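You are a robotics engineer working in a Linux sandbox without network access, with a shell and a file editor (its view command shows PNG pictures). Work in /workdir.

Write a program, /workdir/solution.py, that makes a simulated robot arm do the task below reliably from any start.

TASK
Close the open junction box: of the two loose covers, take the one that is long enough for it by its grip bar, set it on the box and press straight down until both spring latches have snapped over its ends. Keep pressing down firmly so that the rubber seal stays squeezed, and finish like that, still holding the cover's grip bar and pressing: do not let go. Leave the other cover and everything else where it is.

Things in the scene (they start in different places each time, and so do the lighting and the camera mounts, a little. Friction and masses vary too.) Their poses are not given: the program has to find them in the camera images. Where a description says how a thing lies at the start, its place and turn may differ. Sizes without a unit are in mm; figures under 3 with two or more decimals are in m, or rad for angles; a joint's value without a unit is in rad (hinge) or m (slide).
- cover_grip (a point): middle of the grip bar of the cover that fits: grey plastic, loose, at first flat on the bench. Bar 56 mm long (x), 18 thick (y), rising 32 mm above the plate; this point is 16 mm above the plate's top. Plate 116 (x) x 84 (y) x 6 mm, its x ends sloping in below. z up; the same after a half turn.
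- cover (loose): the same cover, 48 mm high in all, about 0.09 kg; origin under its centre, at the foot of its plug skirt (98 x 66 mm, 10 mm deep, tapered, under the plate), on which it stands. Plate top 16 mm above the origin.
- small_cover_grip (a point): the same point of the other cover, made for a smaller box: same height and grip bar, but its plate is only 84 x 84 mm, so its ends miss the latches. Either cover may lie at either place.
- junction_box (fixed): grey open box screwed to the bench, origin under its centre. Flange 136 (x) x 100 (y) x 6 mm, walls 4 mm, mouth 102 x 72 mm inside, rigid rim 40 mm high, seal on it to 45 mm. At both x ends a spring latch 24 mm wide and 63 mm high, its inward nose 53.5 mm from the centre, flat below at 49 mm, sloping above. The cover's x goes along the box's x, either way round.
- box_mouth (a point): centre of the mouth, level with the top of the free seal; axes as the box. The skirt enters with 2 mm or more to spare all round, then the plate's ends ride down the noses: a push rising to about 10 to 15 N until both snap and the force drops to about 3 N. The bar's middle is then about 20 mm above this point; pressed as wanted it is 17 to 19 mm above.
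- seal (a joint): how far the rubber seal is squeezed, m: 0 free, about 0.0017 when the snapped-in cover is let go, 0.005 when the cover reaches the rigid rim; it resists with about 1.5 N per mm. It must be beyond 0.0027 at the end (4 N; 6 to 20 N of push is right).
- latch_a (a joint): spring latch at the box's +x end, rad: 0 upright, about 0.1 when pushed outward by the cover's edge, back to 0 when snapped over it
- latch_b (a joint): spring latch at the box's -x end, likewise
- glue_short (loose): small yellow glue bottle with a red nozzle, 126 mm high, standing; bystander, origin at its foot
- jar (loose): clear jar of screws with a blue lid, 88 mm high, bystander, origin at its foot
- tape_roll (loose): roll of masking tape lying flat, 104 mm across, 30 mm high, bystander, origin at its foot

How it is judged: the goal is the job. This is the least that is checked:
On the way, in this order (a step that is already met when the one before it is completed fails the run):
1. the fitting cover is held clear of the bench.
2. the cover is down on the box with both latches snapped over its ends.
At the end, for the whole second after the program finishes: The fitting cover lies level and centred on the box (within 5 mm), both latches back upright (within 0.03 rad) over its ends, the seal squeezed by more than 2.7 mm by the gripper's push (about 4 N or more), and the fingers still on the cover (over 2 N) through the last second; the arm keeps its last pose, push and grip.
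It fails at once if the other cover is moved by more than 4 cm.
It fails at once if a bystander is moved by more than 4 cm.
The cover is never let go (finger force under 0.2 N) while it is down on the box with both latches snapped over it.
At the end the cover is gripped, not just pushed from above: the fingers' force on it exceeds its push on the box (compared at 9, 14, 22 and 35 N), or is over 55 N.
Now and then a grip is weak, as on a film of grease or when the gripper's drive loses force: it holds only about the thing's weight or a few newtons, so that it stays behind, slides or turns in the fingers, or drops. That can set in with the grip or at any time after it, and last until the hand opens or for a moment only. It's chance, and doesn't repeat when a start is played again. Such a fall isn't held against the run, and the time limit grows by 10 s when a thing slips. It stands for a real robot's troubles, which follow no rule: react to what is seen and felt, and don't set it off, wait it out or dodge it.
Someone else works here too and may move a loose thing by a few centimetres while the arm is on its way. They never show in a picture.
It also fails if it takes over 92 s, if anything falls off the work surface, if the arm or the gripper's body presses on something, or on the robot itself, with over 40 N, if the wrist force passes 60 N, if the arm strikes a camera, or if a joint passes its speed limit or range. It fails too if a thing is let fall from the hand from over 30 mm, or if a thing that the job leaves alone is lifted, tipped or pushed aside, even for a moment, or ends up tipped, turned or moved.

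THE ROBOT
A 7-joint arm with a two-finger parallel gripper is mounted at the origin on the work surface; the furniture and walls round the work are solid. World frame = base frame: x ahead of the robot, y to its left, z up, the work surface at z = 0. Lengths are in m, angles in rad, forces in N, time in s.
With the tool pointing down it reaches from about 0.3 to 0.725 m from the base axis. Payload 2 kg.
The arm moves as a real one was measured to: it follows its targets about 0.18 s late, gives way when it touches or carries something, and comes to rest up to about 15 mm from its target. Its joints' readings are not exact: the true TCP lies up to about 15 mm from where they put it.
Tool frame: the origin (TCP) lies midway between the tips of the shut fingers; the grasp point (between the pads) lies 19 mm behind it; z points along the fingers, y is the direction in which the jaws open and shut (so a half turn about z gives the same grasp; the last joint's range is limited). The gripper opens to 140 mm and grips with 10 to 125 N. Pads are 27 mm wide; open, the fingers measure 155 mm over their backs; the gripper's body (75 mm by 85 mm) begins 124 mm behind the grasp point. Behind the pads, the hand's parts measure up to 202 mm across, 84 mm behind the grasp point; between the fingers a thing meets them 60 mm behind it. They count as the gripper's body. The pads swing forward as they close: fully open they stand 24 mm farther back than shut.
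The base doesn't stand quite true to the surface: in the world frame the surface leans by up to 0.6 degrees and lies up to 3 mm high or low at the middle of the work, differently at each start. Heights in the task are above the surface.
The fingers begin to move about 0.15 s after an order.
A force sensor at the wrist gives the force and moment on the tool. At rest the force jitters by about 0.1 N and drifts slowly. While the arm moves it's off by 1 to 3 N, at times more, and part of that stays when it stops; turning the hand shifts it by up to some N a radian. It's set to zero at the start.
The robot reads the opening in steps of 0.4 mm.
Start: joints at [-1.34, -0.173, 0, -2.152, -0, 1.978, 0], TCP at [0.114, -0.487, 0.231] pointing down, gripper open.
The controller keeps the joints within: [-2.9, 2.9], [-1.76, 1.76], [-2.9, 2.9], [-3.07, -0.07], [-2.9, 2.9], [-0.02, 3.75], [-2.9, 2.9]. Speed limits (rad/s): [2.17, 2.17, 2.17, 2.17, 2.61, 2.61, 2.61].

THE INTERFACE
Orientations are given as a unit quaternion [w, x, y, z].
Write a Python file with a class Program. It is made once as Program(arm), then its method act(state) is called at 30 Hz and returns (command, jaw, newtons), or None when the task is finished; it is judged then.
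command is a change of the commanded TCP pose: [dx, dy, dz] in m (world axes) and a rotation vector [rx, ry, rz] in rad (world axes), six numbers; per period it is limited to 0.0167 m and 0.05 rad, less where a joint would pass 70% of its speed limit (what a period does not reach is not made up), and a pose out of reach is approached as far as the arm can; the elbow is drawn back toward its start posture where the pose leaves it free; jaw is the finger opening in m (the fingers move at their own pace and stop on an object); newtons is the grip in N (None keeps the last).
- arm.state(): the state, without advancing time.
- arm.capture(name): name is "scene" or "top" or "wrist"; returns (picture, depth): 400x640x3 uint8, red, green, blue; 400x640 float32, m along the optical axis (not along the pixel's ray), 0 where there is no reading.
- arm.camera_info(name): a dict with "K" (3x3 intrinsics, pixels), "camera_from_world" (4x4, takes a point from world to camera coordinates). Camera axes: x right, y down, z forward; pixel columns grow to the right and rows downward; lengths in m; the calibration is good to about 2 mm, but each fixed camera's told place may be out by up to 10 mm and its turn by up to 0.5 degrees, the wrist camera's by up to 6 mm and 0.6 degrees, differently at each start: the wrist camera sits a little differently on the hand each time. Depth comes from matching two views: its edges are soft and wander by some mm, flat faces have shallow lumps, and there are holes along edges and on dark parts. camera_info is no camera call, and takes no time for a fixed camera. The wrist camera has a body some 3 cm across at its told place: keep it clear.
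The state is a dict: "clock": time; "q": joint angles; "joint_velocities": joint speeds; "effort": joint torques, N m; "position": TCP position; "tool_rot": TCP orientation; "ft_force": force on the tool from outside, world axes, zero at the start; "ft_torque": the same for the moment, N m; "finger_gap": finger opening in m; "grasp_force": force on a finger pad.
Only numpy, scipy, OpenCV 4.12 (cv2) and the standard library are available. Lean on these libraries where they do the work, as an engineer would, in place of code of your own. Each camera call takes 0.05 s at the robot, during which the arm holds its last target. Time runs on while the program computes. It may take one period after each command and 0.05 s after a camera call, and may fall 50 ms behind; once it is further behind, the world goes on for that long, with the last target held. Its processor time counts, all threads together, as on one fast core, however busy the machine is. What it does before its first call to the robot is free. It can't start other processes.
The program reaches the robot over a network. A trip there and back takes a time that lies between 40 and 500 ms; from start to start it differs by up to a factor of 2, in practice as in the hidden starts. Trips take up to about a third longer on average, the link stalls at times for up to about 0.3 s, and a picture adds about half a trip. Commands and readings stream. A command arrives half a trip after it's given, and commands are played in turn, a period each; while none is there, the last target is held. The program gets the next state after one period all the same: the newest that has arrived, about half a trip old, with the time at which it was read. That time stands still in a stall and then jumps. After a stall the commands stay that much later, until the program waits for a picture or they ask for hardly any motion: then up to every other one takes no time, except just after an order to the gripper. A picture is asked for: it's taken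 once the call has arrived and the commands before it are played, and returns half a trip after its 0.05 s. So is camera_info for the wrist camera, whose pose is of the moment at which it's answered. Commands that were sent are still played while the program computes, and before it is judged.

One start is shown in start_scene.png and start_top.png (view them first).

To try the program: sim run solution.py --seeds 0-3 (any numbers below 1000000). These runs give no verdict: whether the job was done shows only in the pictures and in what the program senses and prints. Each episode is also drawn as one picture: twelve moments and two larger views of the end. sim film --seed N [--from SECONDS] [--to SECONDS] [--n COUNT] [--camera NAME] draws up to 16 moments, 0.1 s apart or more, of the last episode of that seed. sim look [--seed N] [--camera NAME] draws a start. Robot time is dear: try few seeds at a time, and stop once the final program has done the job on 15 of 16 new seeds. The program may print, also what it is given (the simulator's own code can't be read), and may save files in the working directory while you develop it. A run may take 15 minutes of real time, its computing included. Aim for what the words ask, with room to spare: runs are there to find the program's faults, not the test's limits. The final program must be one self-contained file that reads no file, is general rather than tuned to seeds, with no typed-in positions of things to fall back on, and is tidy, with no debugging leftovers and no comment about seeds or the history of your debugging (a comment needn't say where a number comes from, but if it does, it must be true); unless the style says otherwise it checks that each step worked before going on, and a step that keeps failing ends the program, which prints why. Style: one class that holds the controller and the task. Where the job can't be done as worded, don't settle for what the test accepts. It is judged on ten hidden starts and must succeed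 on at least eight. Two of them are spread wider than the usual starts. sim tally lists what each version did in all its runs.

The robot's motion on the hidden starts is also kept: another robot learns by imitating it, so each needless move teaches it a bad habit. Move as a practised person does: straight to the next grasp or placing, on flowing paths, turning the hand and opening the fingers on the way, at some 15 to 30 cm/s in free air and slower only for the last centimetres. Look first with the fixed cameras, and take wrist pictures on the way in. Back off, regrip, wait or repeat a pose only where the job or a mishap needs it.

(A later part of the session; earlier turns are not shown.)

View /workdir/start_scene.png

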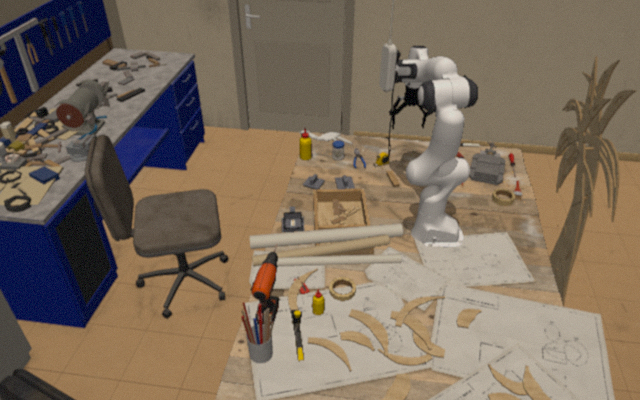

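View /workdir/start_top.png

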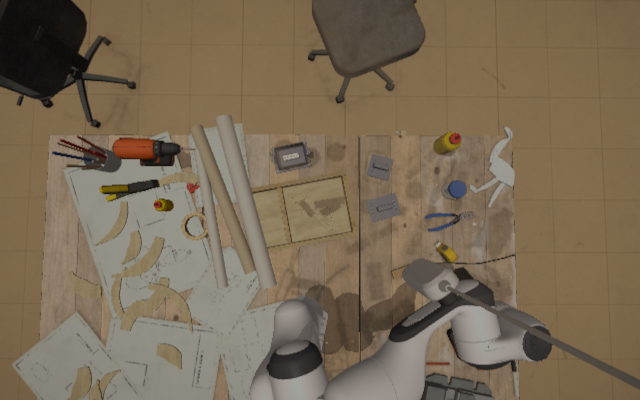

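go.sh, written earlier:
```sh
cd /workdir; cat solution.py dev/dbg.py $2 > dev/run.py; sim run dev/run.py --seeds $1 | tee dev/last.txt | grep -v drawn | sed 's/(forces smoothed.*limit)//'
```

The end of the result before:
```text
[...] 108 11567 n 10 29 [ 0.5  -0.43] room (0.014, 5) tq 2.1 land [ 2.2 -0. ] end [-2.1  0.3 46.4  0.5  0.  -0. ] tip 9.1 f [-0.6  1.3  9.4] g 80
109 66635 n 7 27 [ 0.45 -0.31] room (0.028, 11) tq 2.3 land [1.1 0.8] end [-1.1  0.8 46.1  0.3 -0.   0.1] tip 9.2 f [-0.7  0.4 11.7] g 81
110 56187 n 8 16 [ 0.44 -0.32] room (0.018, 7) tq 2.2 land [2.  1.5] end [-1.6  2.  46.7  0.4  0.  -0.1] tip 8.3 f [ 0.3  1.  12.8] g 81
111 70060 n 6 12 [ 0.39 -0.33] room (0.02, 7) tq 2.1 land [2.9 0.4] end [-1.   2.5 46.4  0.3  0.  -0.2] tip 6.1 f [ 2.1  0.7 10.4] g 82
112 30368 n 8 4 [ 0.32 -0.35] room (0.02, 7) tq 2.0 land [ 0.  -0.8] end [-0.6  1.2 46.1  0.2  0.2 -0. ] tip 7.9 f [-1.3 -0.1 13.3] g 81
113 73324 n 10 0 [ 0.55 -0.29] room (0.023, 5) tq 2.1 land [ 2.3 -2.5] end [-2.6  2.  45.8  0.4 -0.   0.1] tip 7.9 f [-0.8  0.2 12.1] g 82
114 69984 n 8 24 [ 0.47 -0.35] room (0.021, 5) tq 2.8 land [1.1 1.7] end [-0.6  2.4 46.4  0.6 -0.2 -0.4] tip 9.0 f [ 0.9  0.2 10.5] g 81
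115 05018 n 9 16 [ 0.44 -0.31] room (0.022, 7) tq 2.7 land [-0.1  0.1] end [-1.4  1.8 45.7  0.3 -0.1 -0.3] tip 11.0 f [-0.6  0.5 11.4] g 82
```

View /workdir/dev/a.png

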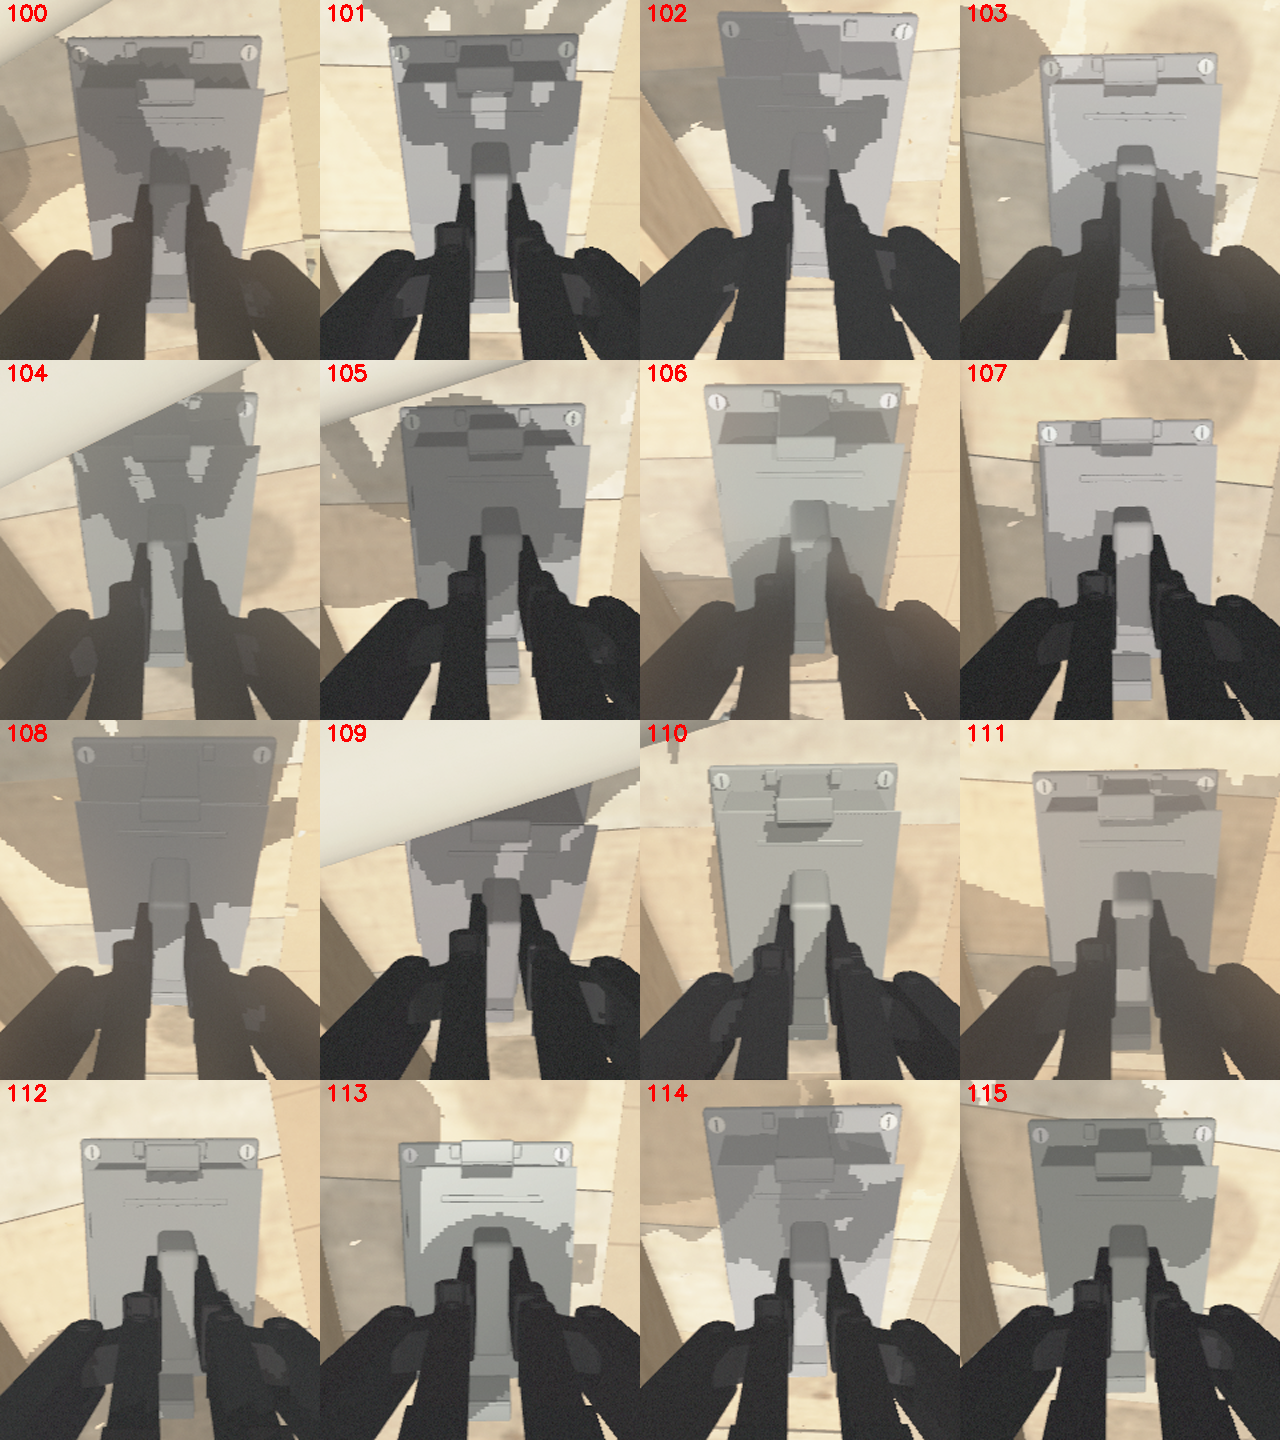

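```bash
cd /workdir && wc -l solution.py && awk 'length>100' solution.py; grep -n -i -E "tune|seed|debug|open\(|imwrite|np\.save" solution.py; sed -n 1,420p solution.py
```

```bash
cd /workdir && sed -n '421,$p' solution.py
```

```bash
cd /workdir && sim run solution.py --seeds 116; sim tally | tail -20
```

```text
877 solution.py
"""Close the junction box: pick the long cover, snap it on and keep pressing.

Poses are 4x4 matrices. A cover's frame lies in the middle of its plate's top,
the box's frame on the bench under its centre; both have x along the long side.
"""
from collections import deque

import cv2
import numpy as np
from scipy.interpolate import BSpline
from scipy.optimize import least_squares
from scipy.spatial import KDTree
from scipy.spatial.transform import Rotation
from scipy.special import expit

DT = 1 / 30
UP = np.array([0.0, 0.0, 1.0])

# The parts (m).
PLATE_HALF = np.array([0.058, 0.042])
BAR_HALF = np.array([0.028, 0.009])
BAR_HEIGHT = 0.032
PLATE_TOP = 0.016                       # above the foot of the skirt
WALL_HALF = np.array([0.053, 0.038])    # centre line of the box's walls
SEAL_TOP = 0.045

# Heights of the plate's top over the bench (m).
VIEWING = 0.1                           # for the wrist picture of the box
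LANDING = 0.069                         # just above the latches
PERCHED = 0.0572                        # stopped above this, it sits on a latch or the seal
LOOSE = 0.054                           # above this the latches have not both snapped
LATCHED = 0.049                         # under the latches' noses

# The job (m, N, m/s).
JAW_VIEW = 0.075                        # the plate shows between the fingers
JAW_GRASP = 0.055
JAW_WIDE = 0.14
BAR_GAP = (0.009, 0.023)                # opening read with the bar between the pads
TIP_GAP = 0.004                         # fingertips above the plate
HOVER = (-0.012, 0, -0.075)             # from the grasp to its wrist picture, in tool axes
ROOM = 0.014                            # least gap round the arm's spheres
AIM_BIAS = 0.0015                       # covers seat this much nearer the camera than aimed
GRIP = 80.0
WEAK_GRIP = 45.0
HOLD_PUSH = 11.5
MAX_PUSH = 21.0                         # the latches should have snapped well before this
PUSH_SPEED = 0.025
SPEED = 0.3
TURN_SPEED = np.array([0.6, 0.6, 1.4])  # rad/s about x, y, z
ACCELERATION = 0.6
TRIES = 5
# Tilts of the hand (degrees along the bar, across it), the most upright first.
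TILTS = sorted(((lean, roll) for lean in range(0, 33, 4) for roll in (0, -5, 5, -10, 10)),
               key=lambda tilt: tilt[0] + 3 * abs(tilt[1]))

# The arm: modified Denavit-Hartenberg rows (a, d, sine of the twist).
LINKS = [(0, 0.333, 0), (0, 0, -1), (0, 0.316, 1), (0.0825, 0, 1),
         (-0.0825, 0.384, -1), (0, 0, 1), (0.088, 0.351, 1)]
ELBOW_PULL = np.array([0, 0.038, 0.021, 0.038, 0.021, 0.038, 0])    # to start posture, per period
# Friction and stiffness fitted to free motion; only their ratios have a meaning.
FRICTION = np.array([0.51, 0.1, 0.39, 0.28, 0.28, 0.19, 0.03])
JOINT_STIFFNESS = np.diag([45, 3.3, 54, 4.8, 8.4, 10.5, 0.45])
TOOL_STIFFNESS = np.diag([64, 64, 64, 1.1, 1.1, 1.1])
STIFFNESS = 600.0                       # N/m at the TCP in contact
ARM_LAG = 0.18
JOINT_SPEED = 0.55 * np.array([2.17, 2.17, 2.17, 2.17, 2.61, 2.61, 2.61])
# Spheres (x, y, z, radius) round the forearm, in the frame of joint 5.
FOREARM = np.array([[0, 0, -0.325, 0.06], [0, 0, -0.275, 0.06], [0, 0, -0.22, 0.06],
                    [0, 0.05, -0.18, 0.05], [0, 0.08, -0.13, 0.038], [0, 0.09, -0.07, 0.038],
                    [0, 0.08, 0, 0.055], [0, 0.03, 0, 0.055], [0, -0.01, 0, 0.055]])
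WRIST = np.array([[0.088, 0.035, 0, 0.05]])     # likewise, in the frame of joint 6
HAND = np.array([[0, 0, -0.17, 0.055], [0, 0.05, -0.11, 0.035], [0, -0.05, -0.11, 0.035],
                 [-0.08, 0, -0.224, 0.03]])     # body, knuckles and camera, in the tool frame
# Round parts of the arm about a joint's axis: (joint index, from z, to z, radius).
TUBES = [(3, -0.08, -0.03, 0.052), (4, -0.33, -0.25, 0.054), (5, -0.01, 0.03, 0.048)]


class Mishap(Exception):
    """A step did not work and may be tried again; the message says why."""


class DeadEnd(Exception):
    """Trying again would not help or not be safe."""


# ---------------------------------------------------------------- geometry

def pose(position, rotation=np.eye(3)):
    result = np.eye(4)
    result[:3, :3], result[:3, 3] = rotation, position
    return result


def turn(rotvec):
    return Rotation.from_rotvec(rotvec).as_matrix()


def shifted(frame, offset):
    return pose(frame[:3, 3] + offset, frame[:3, :3])


def twist(start, end):
    """Translation and rotation vector, in world axes, from one pose to another."""
    rotation = Rotation.from_matrix(end[:3, :3] @ start[:3, :3].T)
    return np.r_[end[:3, 3] - start[:3, 3], rotation.as_rotvec()]


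def twisted(frame, change):
    return pose(frame[:3, 3] + change[:3], turn(change[3:]) @ frame[:3, :3])


def slid(frame, x, y, yaw):
    """The frame moved within its own xy plane."""
    return frame @ pose([x, y, 0], turn(yaw * UP))


def level(frame, height):
    """The frame laid flat at a height."""
    return slid(pose(height * UP), *frame[:2, 3], np.arctan2(frame[1, 0], frame[0, 0]))


def local(frame, points):
    return (points - frame[:3, 3]) @ frame[:3, :3]


def facing(frame, hand):
    """Of a symmetric part's two frames, the one whose x is nearer to the hand's."""
    return frame if frame[:3, 0] @ hand[:3, 0] >= 0 else slid(frame, 0, 0, np.pi)


def kinematics(q):
    """The seven joint frames (the last is the TCP) and the TCP's Jacobian."""
    frames, frame = [], np.eye(4)
    for (a, d, sa), c, s in zip(LINKS, np.cos(q), np.sin(q)):
        ca = 1 - abs(sa)
        frame = frame @ [[c, -s, 0, a], [s * ca, c * ca, -sa, -sa * d],
                         [s * sa, c * sa, ca, ca * d], [0, 0, 0, 1]]
        frames.append(frame)
    frames = np.array(frames)
    axes = frames[:, :3, 2]
    return frames, np.c_[np.cross(axes, frame[:3, 3] - frames[:, :3, 3]), axes].T


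def joint_step(jacobian, change, off_posture):
    """Joint motion with which the robot answers one period's change of TCP pose."""
    pull = -ELBOW_PULL * off_posture
    return pull + np.linalg.pinv(jacobian) @ (change - jacobian @ pull)


def trajectory(poses, landing=None, stop=True):
    """Targets, a period apart, from the first pose to the last, drawn toward those between.

    With a landing speed the last centimetres are slowed down to it; without `stop`
    the motion ends at that speed.
    """
    points = np.array([twist(poses[0], p) for p in poses])
    degree = min(3, len(points) - 1)
    knots = np.r_[[0] * degree, np.linspace(0, 1, len(points) - degree + 1), [1] * degree]
    curve, u = BSpline(knots, points, degree), np.linspace(0, 1, 300)
    scale = np.r_[1, 1, 1, SPEED / TURN_SPEED]
    arc = np.r_[0, np.cumsum(np.linalg.norm(np.diff(curve(u), axis=0) * scale, axis=1) + 1e-7)]
    tangent = curve(u, 1) * scale
    tangent /= np.linalg.norm(tangent, axis=1, keepdims=True) + 1e-9
    bend = np.linalg.norm(np.gradient(tangent[:, :3], arc, axis=0), axis=1)
    limit = np.sqrt(ACCELERATION / (bend + 1e-9)).clip(0.02, SPEED)
    if landing:
        limit = np.minimum(limit, landing + 2.5 * np.maximum(arc[-1] - arc - 0.008, 0))
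    limit[[0, -1] if stop else 0] = 0
    speed = np.sqrt(np.min(limit ** 2 + 1.5 * ACCELERATION * abs(arc - arc[:, None]), axis=1))
    time = np.r_[0, np.cumsum(2 * np.diff(arc) / (speed[1:] + speed[:-1]))]
    at = np.interp(np.arange(DT, time[-1] + DT, DT), time, u)
    return [twisted(poses[0], change) for change in curve(at)]


# ------------------------------------------------------------------ vision

def point_cloud(depth, intrinsics, camera):
    """World point of every pixel, NaN where there is no reading."""
    rows, columns = np.indices(depth.shape)
    pixels = np.stack([columns, rows, np.ones_like(rows)], -1)
    rays = pixels @ (camera[:3, :3] @ np.linalg.inv(intrinsics)).T
    return rays * np.where(depth > 0, depth, np.nan)[..., None] + camera[:3, 3]


def fit_plane(points, tolerance, penalty_below=0):
    """A frame, z upward, on the plane that holds most of the points."""
    points = points[::len(points) // 3000 + 1]
    design, z = np.c_[points[:, :2], np.ones(len(points))], points[:, 2]
    triples = np.random.default_rng(0).integers(len(points), size=(150, 3))
    planes = (np.linalg.pinv(design[triples]) @ z[triples, None])[..., 0]
    height = z - planes @ design.T
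    support = (abs(height) < tolerance).sum(1) - penalty_below * (height < -2 * tolerance).sum(1)
    plane = planes[np.argmax(support)]
    for _ in range(3):
        inliers = abs(design @ plane - z) < tolerance
        plane = np.linalg.lstsq(design[inliers], z[inliers], rcond=None)[0]
    rotation = Rotation.align_vectors([[-plane[0], -plane[1], 1]], [UP])[0]
    return pose(points[inliers].mean(0), rotation.as_matrix())


def find_bench(cloud, tolerance=0.0012):
    points = cloud[abs(cloud[..., 2]) < 0.03]
    if len(points) < 1000:
        raise Mishap("the bench is not in view")
    return fit_plane(points, tolerance, penalty_below=3)


def around(cloud, frame, radius=0.14):
    """The points within a horizontal distance of a frame's origin."""
    return cloud[np.linalg.norm(cloud[..., :2] - frame[:2, 3], axis=-1) < radius]


def outside(points, half):
    """How far points lie outside a centred rectangle; negative inside."""
    return np.maximum(abs(points[..., 0]) - half[0], abs(points[..., 1]) - half[1])


def block(points, half):
    return expit(-outside(points, half) / 0.0015)


def cover_relief(points):
    return PLATE_TOP * block(points, PLATE_HALF) + BAR_HEIGHT * block(points, BAR_HALF)


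def box_relief(points):
    walls = block(points, WALL_HALF + 0.004) - block(points, WALL_HALF - 0.003)
    latches = block(abs(points) - [0.062, 0, 0], (0.007, 0.012))
    return 0.006 * block(points, (0.068, 0.05)) + 0.039 * walls + 0.045 * latches


def match_relief(points, bench, relief, cell=0.004):
    """Pose on the bench at which a height template fits best, and the RMS misfit."""
    points = local(bench, points)
    corner = points[:, :2].min(0)
    cells = np.rint((points[:, :2] - corner) / cell).astype(int)
    shape = cells.max(0) + 1
    index = np.ravel_multi_index(cells.T, shape)
    count = np.bincount(index, minlength=shape.prod()).reshape(shape)
    total = np.bincount(index, points[:, 2].clip(0, 0.07), shape.prod()).reshape(shape)
    height, unseen = total / np.maximum(count, 1), 0.015 ** 2
    grid = np.moveaxis(np.mgrid[-22:23, -22:23, :1][..., 0], 0, -1) * cell

    def correlate(image, kernel):
        return cv2.filter2D(np.float32(image), -1, np.float32(kernel),
                            borderType=cv2.BORDER_CONSTANT)

    yaws, costs = np.radians(np.arange(0, 180, 10)), []
    for yaw in yaws:
        turned = grid @ turn(yaw * UP)
        window, template = outside(turned, PLATE_HALF) < 0.012, relief(turned)
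        window = window / window.sum()
        costs.append(correlate(height ** 2, window) - 2 * correlate(height, window * template)
                     + correlate(count > 0, window * (template ** 2 - unseen)) + unseen)
    k, i, j = np.unravel_index(np.argmin(costs), (len(yaws), *shape))
    return slid(bench, *(corner + cell * np.array([i, j])), yaws[k]), np.sqrt(costs[k][i, j])


def register(points, frames):
    """Shift a fixed camera's points so that the arm appears where its joints put it."""
    tubes = []
    for joint, start, end, radius in TUBES:
        x, y, z = local(frames[joint], points).T
        near = (z > start) & (z < end) & (np.hypot(x, y) < radius + 0.025)
        tubes.append((frames[joint], points[near], radius))

    def gaps(shift):
        return np.concatenate([np.linalg.norm(local(frame, p + shift)[:, :2], axis=1) - radius
                               for frame, p, radius in tubes] + [shift])

    return points + least_squares(gaps, np.zeros(3), loss="cauchy", f_scale=0.002).x


def find_pendant(cloud, frames):
    """The hanging power strip as (frame at its lower end, half sizes), or None."""
    high = (cloud[..., 2] > 0.35) & (np.linalg.norm(cloud[..., :2], axis=-1) < 0.7)
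    points = register(cloud[high], frames)
    cord = points[:, 2] > 0.85          # higher than the arm in its start posture
    if cord.sum() < 50:
        return None
    axis = np.median(points[cord, :2], axis=0)
    body = points[~cord & (np.linalg.norm(points[:, :2] - axis, axis=1) < 0.045)]
    counts, levels = np.histogram(body[:, 2], np.arange(0.35, 0.85, 0.004))
    lid = levels[np.argmax(counts)]
    side = np.float32(body[body[:, 2] < lid - 0.07, :2])
    dx, dy, x, y = cv2.fitLine(side, cv2.DIST_L1, 0, 1e-4, 1e-3).ravel()
    face = slid(np.eye(4), x, y, np.arctan2(dy, dx))
    body = local(face, body)
    shell = body[(abs(body[:, 1]) < 0.003) | (body[:, 2] > lid - 0.015)]
    low, high = np.percentile(shell, [0.5, 99.5], axis=0)
    bottom = low[2] - 0.02              # its rounded lower end is hidden from above
    return face @ pose([*(low + high)[:2] / 2, bottom]), (high - low)[:2] / 2


def fit_outline(frame, points, eye, inside, distance):
    """Slide a frame in its plane until an outline parts the inside pixels from the rest.

    The outline may swell evenly, which takes up the softness of depth edges.
    Returns the frame and the share of pixels near the outline that disagree.
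    """
    points, eye = local(frame, points), local(frame, eye)
    points = eye + (points - eye) * (eye[2] / (eye[2] - points[:, 2:]))

    def margin(x, p):
        return x[3] - distance((p - [x[0], x[1], 0]) @ turn(x[2] * UP))

    x = np.zeros(4)
    for softness in (0.003, 0.001):
        near = np.flatnonzero(abs(margin(x, points)) < 7 * softness)
        if len(near) < 200:
            return frame, 1.0
        near = near[::len(near) // 3000 + 1]
        p, wanted = points[near], inside[near]
        fit = least_squares(lambda v: expit(margin(v, p) / softness) - wanted, x,
                            x_scale=[0.01, 0.01, 0.2, 0.01], ftol=1e-4, max_nfev=15)
        x = fit.x
    return slid(frame, *x[:3]), np.mean(abs(fit.fun) > 0.5)


def flat_patches(cloud):
    """The points of each smooth face that looks upward: level ones first, then slanting ones."""
    smooth = cv2.GaussianBlur(np.float32(cloud), (3, 3), 0)
    normal = np.cross(cv2.Sobel(smooth, -1, 1, 0), cv2.Sobel(smooth, -1, 0, 1))
    slope = np.degrees(np.arctan2(np.hypot(normal[..., 0], normal[..., 1]), abs(normal[..., 2])))
    for steepest in (20, 33, 46):
        flat = cv2.morphologyEx(np.uint8(slope < steepest), cv2.MORPH_OPEN, np.ones((3, 3)))
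        count, labels, stats, _ = cv2.connectedComponentsWithStats(flat, connectivity=4)
        for k in range(1, count):
            if 1200 < stats[k, cv2.CC_STAT_AREA] < 30000:
                yield cloud[labels == k]


def measure_cover(cloud, eye, guess):
    """Exact pose of a cover whose pose is roughly known; None if it is not there."""
    points = cloud[outside(local(guess, cloud), PLATE_HALF) < 0.08]
    own = local(guess, points)
    plate = (outside(own, PLATE_HALF) < 0) & (abs(own[:, 2] + 0.01) < 0.03)
    if plate.sum() < 1500:
        return None
    plane = fit_plane(points[plate], 0.001)
    cover = plane @ level(np.linalg.inv(plane) @ guess, 0)
    own = local(cover, points)
    bar = (outside(own, BAR_HALF) < 0.005) & (abs(own[:, 2] - BAR_HEIGHT) < 0.005)
    if bar.sum() < 150 or np.sum(own[:, 2] < -0.01) < 3000:
        return None
    unhidden = own[:, 2] < 0.004
    cover, misfit = fit_outline(cover, points[unhidden], eye, own[unhidden, 2] > -0.005,
                                lambda p: outside(p, PLATE_HALF))
    # With one end hidden the short cover fits the outline too, but its bar is then off centre.
    x, y, z = local(cover, points).T
    along = abs(x[(abs(x) < PLATE_HALF[0]) & (abs(y) < 0.006) & (abs(z - BAR_HEIGHT) < 0.003)])
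    centred = np.sum(along > BAR_HALF[0] + 0.005) < 0.08 * len(along)
    return cover if misfit < 0.11 and centred else None


def find_cover(cloud, eye, guess):
    """Pose of the long cover anywhere in a wrist picture; None if it is not seen."""
    for patch in flat_patches(cloud):
        if np.ptp(patch, axis=0).max() > 0.16:
            continue
        plane = fit_plane(patch, 0.001)
        patch = local(plane, patch)
        hull = cv2.convexHull(np.float32(patch[abs(patch[:, 2]) < 0.002, :2]))
        centre, size, angle = cv2.minAreaRect(hull)
        if (0.096 < max(size) < 0.135 and 0.064 < min(size) < 0.092
                and cv2.contourArea(hull) > 0.7 * np.prod(size)):
            yaw = np.radians(angle + 90 * (size[0] < size[1]))
            cover = measure_cover(cloud, eye, slid(plane, *centre, yaw))
            if cover is not None:
                return cover
    # A plate that touches the other cover's makes no patch of its own.
    points = around(cloud[abs(cloud[..., 2]) < 0.065], guess)
    if np.sum(points[:, 2] < 0.03) < 5000:
        return None
    match = match_relief(points, find_bench(points), cover_relief)[0]
    return measure_cover(cloud, eye, match @ pose(PLATE_TOP * UP))


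def find_box(cloud, eye, guess):
    """Refine the box's pose from the part of its rim that a wrist picture shows."""
    def off_rim(p):
        return abs(outside(p, WALL_HALF)) - 0.003

    bench, wall_from = find_bench(around(cloud, guess)), 0.032
    rim = bench @ level(np.linalg.inv(bench) @ guess, (wall_from + SEAL_TOP) / 2)
    points = cloud[outside(local(rim, cloud), WALL_HALF) < 0.055]
    own = local(bench, points)
    taller = KDTree(own[abs(own[:, 2] - 0.071) < 0.003, :2])    # walls of other things
    keep = (own[:, 2] < 0.055) & np.isinf(taller.query(own[:, :2], distance_upper_bound=0.004)[0])
    points, wall = points[keep], own[keep, 2] > wall_from
    if wall.sum() < 200:
        raise Mishap("the box is not in the wrist camera's view")
    marks = np.unique(np.rint(local(rim, points[wall])[:, :2] / 0.003), axis=0) * 0.003
    shifts = np.mgrid[-0.045:0.045:31j, -0.036:0.036:25j].reshape(2, -1).T
    yaws = np.radians(np.arange(-12, 13, 4))
    costs = [off_rim((marks - shifts[:, None]) @ turn(yaw * UP)[:2, :2]).clip(max=0.002).mean(1)
             for yaw in yaws]
    k, i = np.unravel_index(np.argmin(costs), np.shape(costs))
    rim = slid(rim, *shifts[i], yaws[k])
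    plain = abs(local(rim, points)[:, 1]) > 0.016       # leaves out the latches
    rim, misfit = fit_outline(rim, points[plain], eye, wall[plain], off_rim)
    if misfit > 0.15 or np.sum(off_rim(local(rim, points[wall & plain])) < 0) < 150:
        raise Mishap("the box's rim is not recognised")
    return bench @ level(np.linalg.inv(bench) @ rim, 0)


def latches_over(cloud, cover):
    """Whether a latch's nose lies over each end of the plate that the camera can see."""
    x, y, z = np.moveaxis(local(cover, cloud), -1, 0)
    verdicts = []
    for end in (-1, 1):
        zone = (abs(end * x - PLATE_HALF[0] + 0.002) < 0.004) & (abs(y) < 0.012)
        heights = z[zone & (z > -0.003) & (z < 0.023)]
        if len(heights) > 30:
            verdicts.append(np.mean(heights > 0.003) > 0.25)
    return bool(verdicts) and all(verdicts)


class Program:
    """The task is a generator that yields one command per control period."""
```

```text

    def __init__(self, arm):
        cv2.setNumThreads(1)
        self.arm = arm
        self.state = arm.state()
        self.home, self.posture = self.hand, self.state["q"].copy()
        self.target = self.home         # where the hand should be
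        self.commanded = self.home      # what the robot is told, to get it there
        self.expected = deque([self.home], maxlen=1)    # the target as the readings will show it
        self.trim = np.zeros(6)         # integrated pose error
        self.nudge = np.zeros(6)        # proportional to the pose error
        self.heading = np.zeros(7)      # the way each joint last moved, -1 to 1
        self.last_clock = self.state["clock"]
        self.forces = deque([np.zeros(3)], maxlen=4)
        self.grips = deque([0.0], maxlen=3)
        self.tare = np.zeros(3)
        self.jaw = JAW_VIEW
        self.room = ROOM
        self.intrinsics = self.mount = None             # of the wrist camera
        self.scenery = self.clutter = self.pendant = self.box = None
        self.cover = None               # where the cover is thought to be
        self.last_seen = None           # where it was last seen lying
        self.held = None                # the cover's pose in the hand
        self.steps = self.run()

    def act(self, state):
        self.state = state
        self.forces.append(state["ft_force"])
        self.grips.append(state["grasp_force"])
        return next(self.steps, None)

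    # ------------------------------------------------------------- sensing

    @property
    def hand(self):
        rotation = Rotation.from_quat(np.roll(self.state["tool_rot"], -1))
        return pose(self.state["position"], rotation.as_matrix())

    @property
    def force(self):
        return np.mean(self.forces, axis=0) - self.tare

    @property
    def offset(self):
        """Where the held cover is in the box's frame."""
        return local(self.box, (self.hand @ self.held)[:3, 3])

    @property
    def unfelt(self):
        """Contact force that is already commanded but does not show in the readings yet."""
        return STIFFNESS * twist(self.target, self.expected[0])[:3]

    def bumped(self):
        """Contact at the hand, or on the arm, which shows in the base joint's torque."""
        return np.linalg.norm(self.force) > 8 or abs(self.state["effort"][0]) > 7

    def zero_force(self):
        self.tare = np.mean(self.forces, axis=0)

    def on_bar(self):
        return 0.009 < self.state["finger_gap"] < 0.023

    def gripping(self):
        return self.on_bar() and max(self.grips) > WEAK_GRIP

    def survey(self):
        """Find the box, the long cover and the obstacles with the top camera."""
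        info = self.arm.camera_info("top")
        for _ in range(TRIES):
            cloud = point_cloud(self.arm.capture("top")[1], info["K"],
                                np.linalg.inv(info["camera_from_world"]))
            reach = np.linalg.norm(cloud[..., :2], axis=-1)
            self.scenery = cloud[(reach > 0.25) & (reach < 0.85) & (cloud[..., 0] > 0)
                                 & (cloud[..., 2] > -0.05) & (cloud[..., 2] < 0.2)]
            bench = find_bench(self.scenery, 0.003)
            box, box_misfit = match_relief(self.scenery, bench, box_relief)
            cover, cover_misfit = match_relief(self.scenery, bench, cover_relief)
            if box_misfit < 0.013 and cover_misfit < 0.009:
                break
        else:
            raise DeadEnd("the top camera does not show both the box and the long cover")
        # The bench's nominal height is nearer the truth than this camera's measure of it.
        self.box = level(box, 0)
        self.cover = self.last_seen = level(cover, PLATE_TOP)
        self.clutter = KDTree(self.scenery)
        self.pendant = find_pendant(cloud, kinematics(self.posture)[0])

        asked = self.arm.state()["clock"]
        info = self.arm.camera_info("wrist")
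        self.state = self.arm.state()
        trip = np.clip(self.state["clock"] - asked, 0.04, 0.5)
        self.expected = deque([self.target], maxlen=round(trip / DT) + 2)
        self.intrinsics = info["K"]
        self.mount = np.linalg.inv(info["camera_from_world"] @ self.hand)

    def look(self, settle):
        """Take a wrist picture once the arm has caught up; returns (cloud, camera position)."""
        yield from self.hold(settle)
        depth = self.arm.capture("wrist")[1]
        self.state = self.arm.state()
        self.expected.extend([self.target] * self.expected.maxlen)
        self.forces.extend([self.state["ft_force"]] * self.forces.maxlen)
        camera = self.hand @ self.mount
        depth = np.where(depth > 0, depth, cv2.medianBlur(depth, 5))
        return point_cloud(depth, self.intrinsics, camera), camera[:3, 3]

    # -------------------------------------------------------------- motion

    def command(self, target, corrected):
        """One period's command: the target, plus what makes up for stiction and sag.

        `corrected` weighs the pose feedback: one number, or one for each of the six axes.
        """
        latest = self.expected[-1]
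        self.expected.append(twisted(latest, twist(latest, target) * DT / ARM_LAG))
        error = twist(self.hand, self.expected[0])
        velocity = twist(self.expected[0], self.expected[1]) / DT
        for part, slow in ((slice(0, 3), 0.03), (slice(3, 6), 0.06)):
            v = velocity[part]      # along a fast motion the error is mostly one of timing
            error[part] -= v * (v @ error[part]) / (v @ v + slow ** 2)
        gain = 0.55 / (ARM_LAG + self.expected.maxlen * DT)
        error *= np.divide(corrected, 1 + (np.linalg.norm(velocity[:3]) / 0.05) ** 4)
        fresh = self.state["clock"] > self.last_clock
        limit = np.repeat([0.02, 0.05], 3)
        trim = np.clip(self.trim + fresh * gain * DT * error, -limit, limit)

        q = self.state["q"]
        q = q + joint_step(kinematics(q)[1], twist(self.hand, self.commanded), 0)
        jacobian = kinematics(q)[1]
        motion = joint_step(jacobian, twist(self.target, target), q - self.posture)
        self.heading = np.clip(self.heading + np.clip(motion / 0.008, -0.3, 0.3), -1, 1)
        stiffness = JOINT_STIFFNESS + jacobian.T @ TOOL_STIFFNESS @ jacobian
        lead = jacobian @ np.linalg.solve(stiffness, 0.7 * FRICTION * self.heading)
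        self.nudge += 0.3 * np.multiply(corrected, 0.5 * error - self.nudge)
        wanted = twisted(target, trim + lead + self.nudge)
        change = twist(self.commanded, wanted)
        # The robot drops whatever exceeds its limits, so carry that over to the next period.
        change /= max(1, np.linalg.norm(change[:3]) / 0.015, np.linalg.norm(change[3:]) / 0.045,
                      *abs(joint_step(jacobian, change, q - self.posture)) / (JOINT_SPEED * DT))
        self.commanded = twisted(self.commanded, change)
        self.target, self.trim, self.last_clock = target, trim, self.state["clock"]
        return change, self.jaw, GRIP

    def follow(self, targets, until=None, corrected=1):
        """Play a list of targets; True if the condition cut it short."""
        for target in targets:
            if until and until():
                return True
            yield self.command(target, corrected)
        return False

    def hold(self, seconds, until=None):
        return self.follow([self.target] * round(seconds / DT), until, corrected=0)

    # ------------------------------------------------------------ planning

    def arm_room(self, targets, stride=3):
        """Least room between the arm and the hanging power strip while it plays the targets."""
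        if self.pendant is None:
            return np.inf
        q, centres = self.state["q"], []
        for target in targets[::stride] + targets[-1:]:
            frames, jacobian = kinematics(q)
            q = q + joint_step(jacobian, twist(frames[6], target), stride * (q - self.posture))
            centres.append(np.r_[FOREARM[:, :3] @ frames[4, :3, :3].T + frames[4, :3, 3],
                                 WRIST[:, :3] @ frames[5, :3, :3].T + frames[5, :3, 3]])
        frame, half = self.pendant
        centres = local(frame, np.array(centres[len(centres) // 4:]))   # the start is given
        gaps = np.concatenate([abs(centres[..., :2]) - half, -centres[..., 2:]], -1).clip(0)
        return np.min(np.linalg.norm(gaps, axis=-1) - np.r_[FOREARM[:, 3], WRIST[:, 3]])

    def hand_room(self, hand):
        """Room between the hand's body and the things on the bench."""
        centres = HAND[:, :3] @ hand[:3, :3].T + hand[:3, 3]
        distances = self.clutter.query(centres, k=4)[0][:, -1]      # skips stray readings
        return np.min(distances - HAND[:, 3])

    def plan_grasp(self, route):
        """Targets to a grasp on the bar, tilted no more than the arm needs for room."""
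        cover, options = facing(self.cover, self.home), []
        onto_box = facing(self.box, self.home) @ pose(LATCHED * UP) @ np.linalg.inv(cover)
        for tilt in TILTS:
            lean, roll = np.radians(tilt)
            tips = TIP_GAP + 0.012 * np.sin(lean) + JAW_GRASP / 2 * abs(np.sin(roll))
            grasp = cover @ pose([0.01 * lean, 0.01 * roll, tips],
                                 Rotation.from_euler("xyx", [np.pi, -lean, roll]).as_matrix())
            targets = route(grasp)
            onward = (trajectory([targets[-1], grasp])
                      + trajectory([grasp, shifted(grasp, 0.09 * UP)]))
            room = min(self.arm_room(targets + onward), self.hand_room(grasp),
                       self.hand_room(onto_box @ grasp))
            options.append((room, targets))
            if room > self.room:
                break
        room, targets = max(options, key=lambda option: option[0])
        if room < -0.01:
            raise DeadEnd("there is no room for the arm to reach the cover")
        return targets

    def way_round(self, grasp):
        """To the hover over a grasp, folding the arm in between its base and the strip."""
        start, hover = self.target, grasp @ pose(HOVER)
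        if self.pendant is None:
            return trajectory([start, shifted(hover, 0.15 * UP), hover])
        axis = self.pendant[0][:3, 3] * [1, 1, 0]
        outward = axis / np.linalg.norm(axis)
        across, whole, via = np.cross(UP, outward), twist(start, hover), []
        # Place relative to the strip, shares of the descent and of the turn, and how far
        # the hand swings along with the arm, which keeps the elbow from leaning on the strip.
        corners = [(0, -0.26, 0, 0, 0), (-0.135, -0.14, 0, 0, 0.15),
                   (-0.145, 0.08, 0.1, 0, 0.9), (-0.01, 0.21, 0.4, 0.2, 0.9)]
        for u, v, sunk, turned, swing in corners:
            place = axis + u * outward + v * across + (start[2, 3] + sunk * whole[2]) * UP
            via.append(pose(place, turn(turned * whole[3:] + swing * UP) @ start[:3, :3]))
        via.append(shifted(hover, 0.06 * across - 0.01 * outward + 0.035 * UP))
        return trajectory([start, *via, hover])

    def way_down(self, grasp):
        return trajectory([self.target, grasp @ pose(-0.06 * UP), grasp @ pose(-0.04 * UP),
                           grasp @ pose(-0.02 * UP), grasp], landing=0.04)

    def way_back(self, grasp):
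        """To the hover over a grasp from somewhere else on the work's side of the strip."""
        start, hover = self.target, grasp @ pose(HOVER)
        height = max(self.obstacle_height(start, hover) + 0.04, hover[2, 3])
        rise = max(height - start[2, 3], 0.005)
        return trajectory([start, shifted(start, 0.7 * rise * UP), shifted(start, rise * UP),
                           shifted(hover, (height + 0.005 - hover[2, 3]) * UP), hover])

    def way_to_box(self):
        """Up from where the cover is, over the clutter and down to the viewing pose."""
        start, view = self.target, self.viewing_pose()
        way = twist(start, view)
        rise = max(self.obstacle_height(start, view) + 0.06, view[2, 3] + 0.005) - start[2, 3]
        via = [shifted(twisted(start, way * [ahead, ahead, 0, turned, turned, turned]),
                       risen * rise * UP)
               for ahead, risen, turned in ((0, 0.65, 0), (0.1, 1.05, 0.15), (0.75, 1, 0.95))]
        return trajectory([start, *via, view])

    def obstacle_height(self, start, end, width=0.07):
        """Height of what lies on the bench along the line between two poses."""
        line = (end - start)[:2, 3]
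        offsets = self.scenery[:, :2] - start[:2, 3]
        share = np.clip(offsets @ line / (line @ line + 1e-9), 0, 1)
        below = np.linalg.norm(offsets - share[:, None] * line, axis=1) < width
        return np.percentile(np.r_[0, self.scenery[below, 2]], 99.5)

    def placing_pose(self, height):
        """Hand pose that centres the held cover on the box with its top at a height."""
        return facing(self.box, self.home) @ pose(height * UP) @ np.linalg.inv(self.held)

    def viewing_pose(self):
        """Just short of the box, so that the camera sees its end 5 cm past the cover's."""
        box, hand = facing(self.box, self.home), self.placing_pose(VIEWING)
        eye = local(box, (hand @ self.mount)[:3, 3])
        parallax = (-PLATE_HALF[0] - eye[0]) * (VIEWING - SEAL_TOP) / (eye[2] - VIEWING)
        return shifted(hand, max(0.05 - parallax, 0) * box[:3, 0])

    # ---------------------------------------------------------------- task

    def run(self):
        try:
            self.survey()
            for attempt in range(TRIES):
                try:
                    yield from self.close_box(self.way_back if attempt else self.way_round)
                    print(f"The box is closed: pressing with {self.force[2]:.0f} N, "
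                          f"gripping with {self.state['grasp_force']:.0f} N.")
                    return
                except Mishap as mishap:
                    print(f"Try {attempt + 1}: {mishap}.")
            print(f"Giving up after {TRIES} tries.")
        except (Mishap, DeadEnd) as reason:
            print(f"Giving up: {reason}.")

    def close_box(self, route):
        if not self.on_bar():
            self.jaw = JAW_VIEW
            yield from self.follow(self.plan_grasp(route))
            yield from self.pick()
            yield from self.carry()
        else:
            yield from self.follow(self.way_to_box(), self.check_hold)
        yield from self.aim()
        yield from self.set_down()
        yield from self.press()

    def locate_cover(self):
        """Update the lying cover's pose from a wrist picture; False if it is not seen."""
        cloud, eye = yield from self.look(0.25)
        cover = find_cover(cloud, eye, self.cover)
        if cover is not None:
            self.cover = self.last_seen = cover
        return cover is not None

    def pick(self):
        """From the hover: locate the cover, go down and grip its bar."""
        if not (yield from self.locate_cover()):
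            self.jaw = JAW_WIDE
            yield from self.follow(trajectory([self.target, self.target @ pose([-0.05, 0, -0.04])]))
            if not (yield from self.locate_cover()):
                self.cover = self.last_seen
                raise Mishap("the cover is not seen lying with its bar up")
            self.jaw = JAW_VIEW
            yield from self.follow(self.plan_grasp(self.way_back))
            yield from self.locate_cover()
        self.jaw = JAW_GRASP
        self.zero_force()
        if (yield from self.follow(self.plan_grasp(self.way_down), self.bumped)):
            self.room += 0.005
            raise Mishap("the arm met something on its way down to the bar")
        yield from self.grip()
        self.held = np.linalg.inv(self.hand) @ facing(self.cover, self.hand)

    def grip(self):
        """Close on the bar; take a fresh hold if the grip feels weak."""
        for _ in range(TRIES):
            if self.on_bar():
                self.jaw = JAW_GRASP
                yield from self.hold(2.0, lambda: self.state["finger_gap"] > 0.8 * JAW_GRASP)
            self.jaw = 0.0
            yield from self.hold(2.5, lambda: self.state["finger_gap"] < BAR_GAP[1])
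            if (yield from self.hold(0.5, self.gripping)):
                return
            if not self.on_bar():
                raise Mishap("the fingers missed the bar")
        raise DeadEnd("the grip stays weak")

    def check_hold(self):
        """Keep track of where the cover would fall, and notice when it has."""
        if not self.on_bar():
            ground = self.obstacle_height(self.cover, self.cover, 0.04)
            self.cover = level(self.cover, max(ground, PLATE_TOP))
            raise Mishap("the cover slipped out of the fingers")
        self.cover = self.hand @ self.held

    def carry(self):
        """Take the cover to the box; if the grip fades at lift-off, set it back and regrip."""
        def fading():
            self.check_hold()
            return not self.gripping() and np.linalg.norm(twist(grasp, self.hand)[:2]) < 0.02

        def down():
            self.check_hold()
            return self.force[2] > 4

        grasp = self.target
        for _ in range(TRIES):
            if not (yield from self.follow(self.way_to_box(), fading)):
                return
            print("The grip has weakened: setting the cover back for a fresh hold.")
            above = shifted(grasp, twist(grasp, self.target)[2] * UP)
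            yield from self.follow(trajectory([self.target, above, grasp], landing=0.04), down)
            yield from self.hold(ARM_LAG)
            yield from self.grip()
        raise DeadEnd("the grip keeps fading")

    def aim(self):
        """Measure the held cover and the box in one picture, so that camera errors cancel."""
        cloud, eye = yield from self.look(0.35)
        self.check_hold()
        cover = measure_cover(cloud, eye, self.cover)
        if cover is None:
            raise Mishap("the cover is not recognised in the hand")
        self.held = np.linalg.inv(self.hand) @ cover
        self.box = find_box(cloud, eye, self.box)
        # A bench that seems to slope shows that the hand's tilt is misread, and with it
        # the direction of the remaining move.
        move = twist(self.hand, self.placing_pose(LATCHED))[:3]
        upright = Rotation.align_vectors([UP], [self.box[:3, 2]])[0]
        self.box = shifted(self.box, upright.apply(move) - move - AIM_BIAS * cover[:3, 0])

    def set_down(self):
        """Bring the cover in between the latches, arriving at the speed of the push."""
        self.zero_force()
        way = [self.placing_pose(height) for height in np.linspace(VIEWING, LANDING, 4)[1:]]
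        yield from self.follow(trajectory([self.target, *way], PUSH_SPEED, stop=False),
                               self.check_hold)

    def push(self, wanted, seconds, until):
        """Press down with the force wanted(t), keeping the cover level.

        The cover is held centred until the box guides it; then the hand gives way sideways.
        """
        for t in np.arange(0, seconds, DT):
            self.check_hold()
            if until():
                return
            guided = self.force[2] > 3 and self.offset[2] < PERCHED
            excess = self.force + self.unfelt - wanted(t) * UP
            velocity = np.clip(excess / STIFFNESS * [guided, guided, 3], -PUSH_SPEED, PUSH_SPEED)
            spin = np.clip(3 * twist(self.target, self.placing_pose(0))[3:], -0.1, 0.1)
            yield self.command(twisted(self.target, np.r_[velocity, spin] * DT),
                               (not guided, not guided, 0, 1, 1, 1))

    def settle_at(self, newtons):
        """Push with a constant force until it is felt and no correction is under way."""
        def steady():
            heights = [target[2, 3] for target in (self.target, *self.expected)]
            return abs(self.force[2] - newtons) < 1.2 and STIFFNESS * np.ptp(heights) < 1.2

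        return self.push(lambda t: newtons, 3.5, steady)

    def inspect(self):
        """Look whether the cover is latched; if not, note how it now sits in the fingers."""
        cloud, eye = yield from self.look(0)
        cover = measure_cover(cloud, eye, self.hand @ self.held)
        if cover is None:
            return False
        line = cover[:3, 3] + np.outer([-1, 0, 1], PLATE_HALF[0] * cover[:3, 0])
        heights = local(find_bench(around(cloud, self.box)), line)[:, 2]
        if heights.max() < LATCHED and latches_over(cloud, cover):
            return True
        self.held = np.linalg.inv(self.hand) @ cover
        self.box = shifted(self.box, (self.offset[2] - heights[1]) * UP)
        return False

    def press(self):
        """Push until the latches snap, ease to the holding force and check with the camera."""
        def seated():
            slope = self.box[:3, 2] @ (self.hand @ self.held)[:3, 0]
            return self.offset[2] + PLATE_HALF[0] * abs(slope) < LATCHED + 0.0015

        def stalled():
            return self.force[2] > (HOLD_PUSH if self.offset[2] > PERCHED else MAX_PUSH)

        def fading():
            return not self.gripping() and self.offset[2] > LOOSE

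        def free():
            return abs(self.force[2]) < 3 and self.offset[2] > PERCHED + 0.005

        for _ in range(TRIES):
            yield from self.push(lambda t: HOLD_PUSH + 4 * t, 6.0,
                                 lambda: seated() or stalled() or fading())
            if fading():
                print("The grip has weakened: resting the cover on the box for a fresh hold.")
                yield from self.settle_at(2.0)
                if not (yield from self.inspect()) and fading():
                    yield from self.grip()
                    yield from self.inspect()
                continue
            yield from self.settle_at(HOLD_PUSH)
            held = self.held
            if (yield from self.inspect()) and self.force[2] > 0.6 * HOLD_PUSH:
                return
            slip = twist(held, self.held)
            if seated() or abs(slip[2]) + PLATE_HALF[0] * abs(slip[4]) > 0.002:
                print("Not seen latched yet: pushing on from where the cover now sits.")
                continue
            # Lift off gently; if a latch holds the cover down, press again instead.
            yield from self.push(lambda t: -8.0, 4.0, lambda: free() or self.force[2] < -5)
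            if free():
                raise Mishap("the cover does not go under both latches")
            print("Caught by a latch: pressing again.")
        yield from self.settle_at(HOLD_PUSH)
        raise DeadEnd("the cover is caught in the box, but is not seen under both latches")
```

```text
seed 116: ran (20.28 s, 0.7 s of it while the program computed)
  peaks (forces smoothed over 0.04 s; joint_speed as a share of its limit): {'wrist_N': 16.74, 'joint_speed': 0.49}
  printed:
    The grip has weakened: resting the cover on the box for a fresh hold.
    The box is closed: pressing with 13 N, gripping with 80 N.
seed 116 drawn, picture: /workdir/pics/film_88_116.png
1 run
versions 1-6: 16 runs
version 7, dev/run.py: 1 runs, on seeds 0; peak wrist force 5 N, highest fall 4 mm, largest shift of a thing to be left alone 29 mm
version 8, dev/run.py: 2 runs, on seeds 0-1; peak wrist force 4 N, highest fall 0 mm, largest shift of a thing to be left alone 0 mm
version 9, dev/run.py: 3 runs, on seeds 0-2; peak wrist force 19 N, highest fall 0 mm, largest shift of a thing to be left alone 0 mm
version 10, dev/run.py: 2 runs, on seeds 0-1; peak wrist force 2 N, highest fall 0 mm, largest shift of a thing to be left alone 0 mm
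version 11, dev/run.py: 6 runs, on seeds 0-5; peak wrist force 26 N, highest fall 0 mm, largest shift of a thing to be left alone 0 mm
version 12, dev/run.py: 12 runs, on seeds 2,6-16; peak wrist force 36 N, highest fall 0 mm, largest shift of a thing to be left alone 0 mm
version 13, dev/run.py: 12 runs, on seeds 8-9,15-24; peak wrist force 36 N, highest fall 0 mm, largest shift of a thing to be left alone 0 mm
version 14, dev/run.py: 3 runs, on seeds 9,23-24; peak wrist force 25 N, highest fall 0 mm, largest shift of a thing to be left alone 0 mm
version 15, dev/run.py: 8 runs, on seeds 0-7; peak wrist force 23 N, highest fall 60 mm, largest shift of a thing to be left alone 1 mm
version 16, dev/run.py: 6 runs, on seeds 0-5; peak wrist force 26 N, highest fall 0 mm, largest shift of a thing to be left alone 0 mm
version 17, dev/run.py: 16 runs, on seeds 100-115; peak wrist force 22 N, highest fall 0 mm, largest shift of a thing to be left alone 0 mm
version 18, solution.py as it stands: 1 runs, on seeds 116; peak wrist force 17 N, highest fall 0 mm, largest shift of a thing to be left alone 0 mm
```

View /workdir/pics/film_88_116.png

```bash
cd /workdir && sim tally --help 2>&1 | head; sim tally | head -3; cat dev/go.sh; ls
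```

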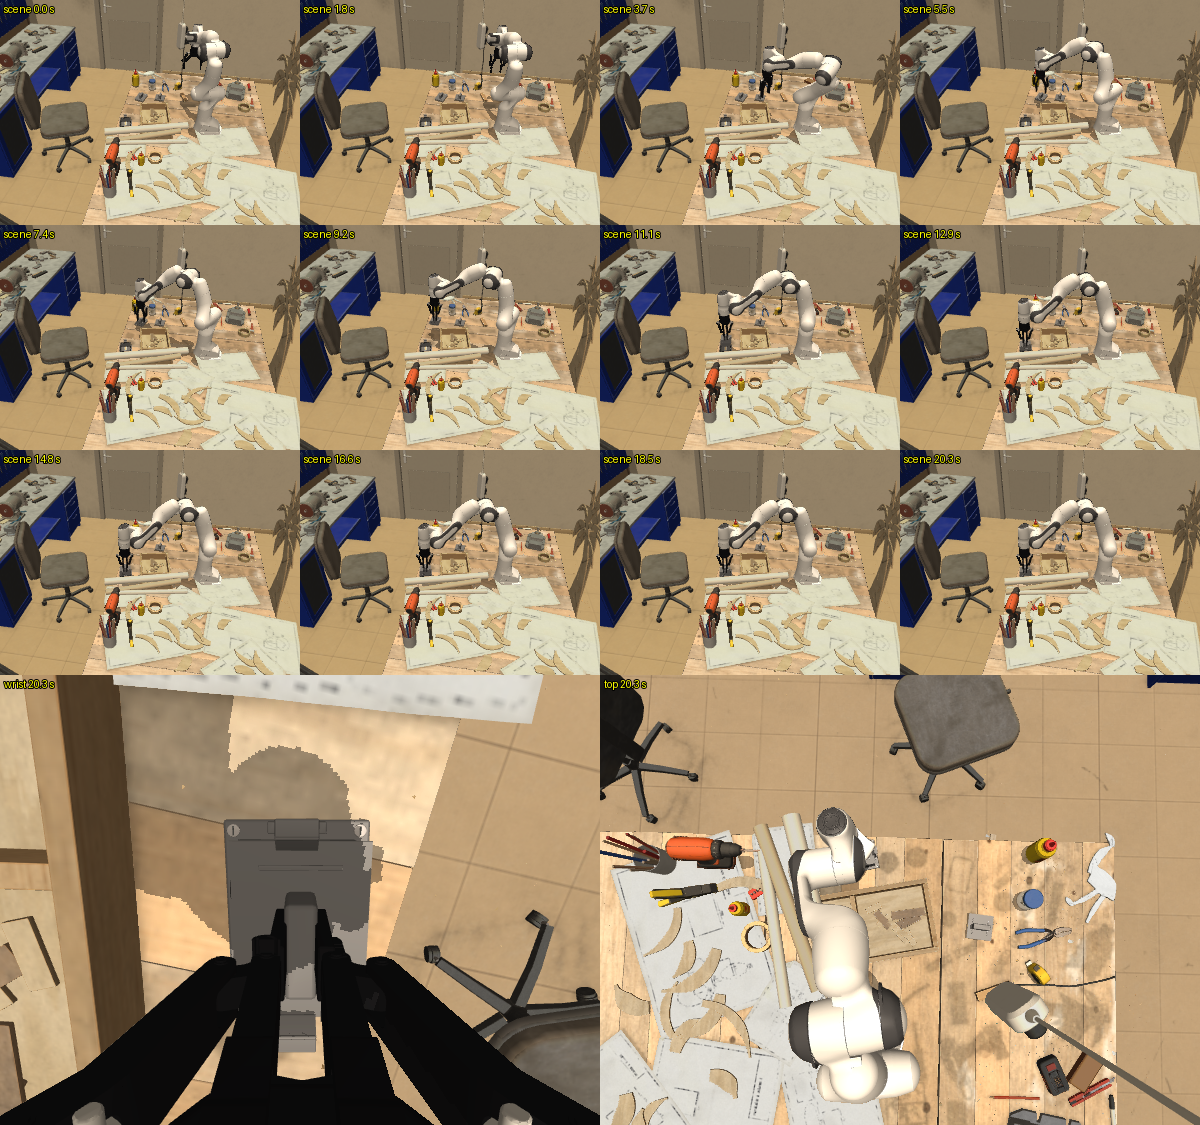

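```text
usage: sim tally [-h] [program]

positional arguments:
  program

options:
  -h, --help  show this help message and exit
versions 1-6: 16 runs
version 7, dev/run.py: 1 runs, on seeds 0; peak wrist force 5 N, highest fall 4 mm, largest shift of a thing to be left alone 29 mm
version 8, dev/run.py: 2 runs, on seeds 0-1; peak wrist force 4 N, highest fall 0 mm, largest shift of a thing to be left alone 0 mm
cd /workdir; cat solution.py dev/dbg.py $2 > dev/run.py; sim run dev/run.py --seeds $1 | tee dev/last.txt | grep -v drawn | sed 's/(forces smoothed.*limit)//'
dev
pics
solution.py
start_scene.png
start_top.png
```

```bash
cd /workdir && sed -i 's/return 0.009 < self.state\["finger_gap"\] < 0.023/return BAR_GAP[0] < self.state["finger_gap"] < BAR_GAP[1]/' solution.py && grep -n BAR_GAP solution.py && python3 -B -c "
import solution as s
p=object.__new__(s.Program)
for i in range(351):
    g=i*0.0004; p.state={'finger_gap':g}
    assert p.on_bar()==(0.009<g<0.023)
print('same behaviour')"
```

```text
38:BAR_GAP = (0.009, 0.023)                # opening read with the bar between the pads
481:        return BAR_GAP[0] < self.state["finger_gap"] < BAR_GAP[1]
742:            yield from self.hold(2.5, lambda: self.state["finger_gap"] < BAR_GAP[1])
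same behaviour
```

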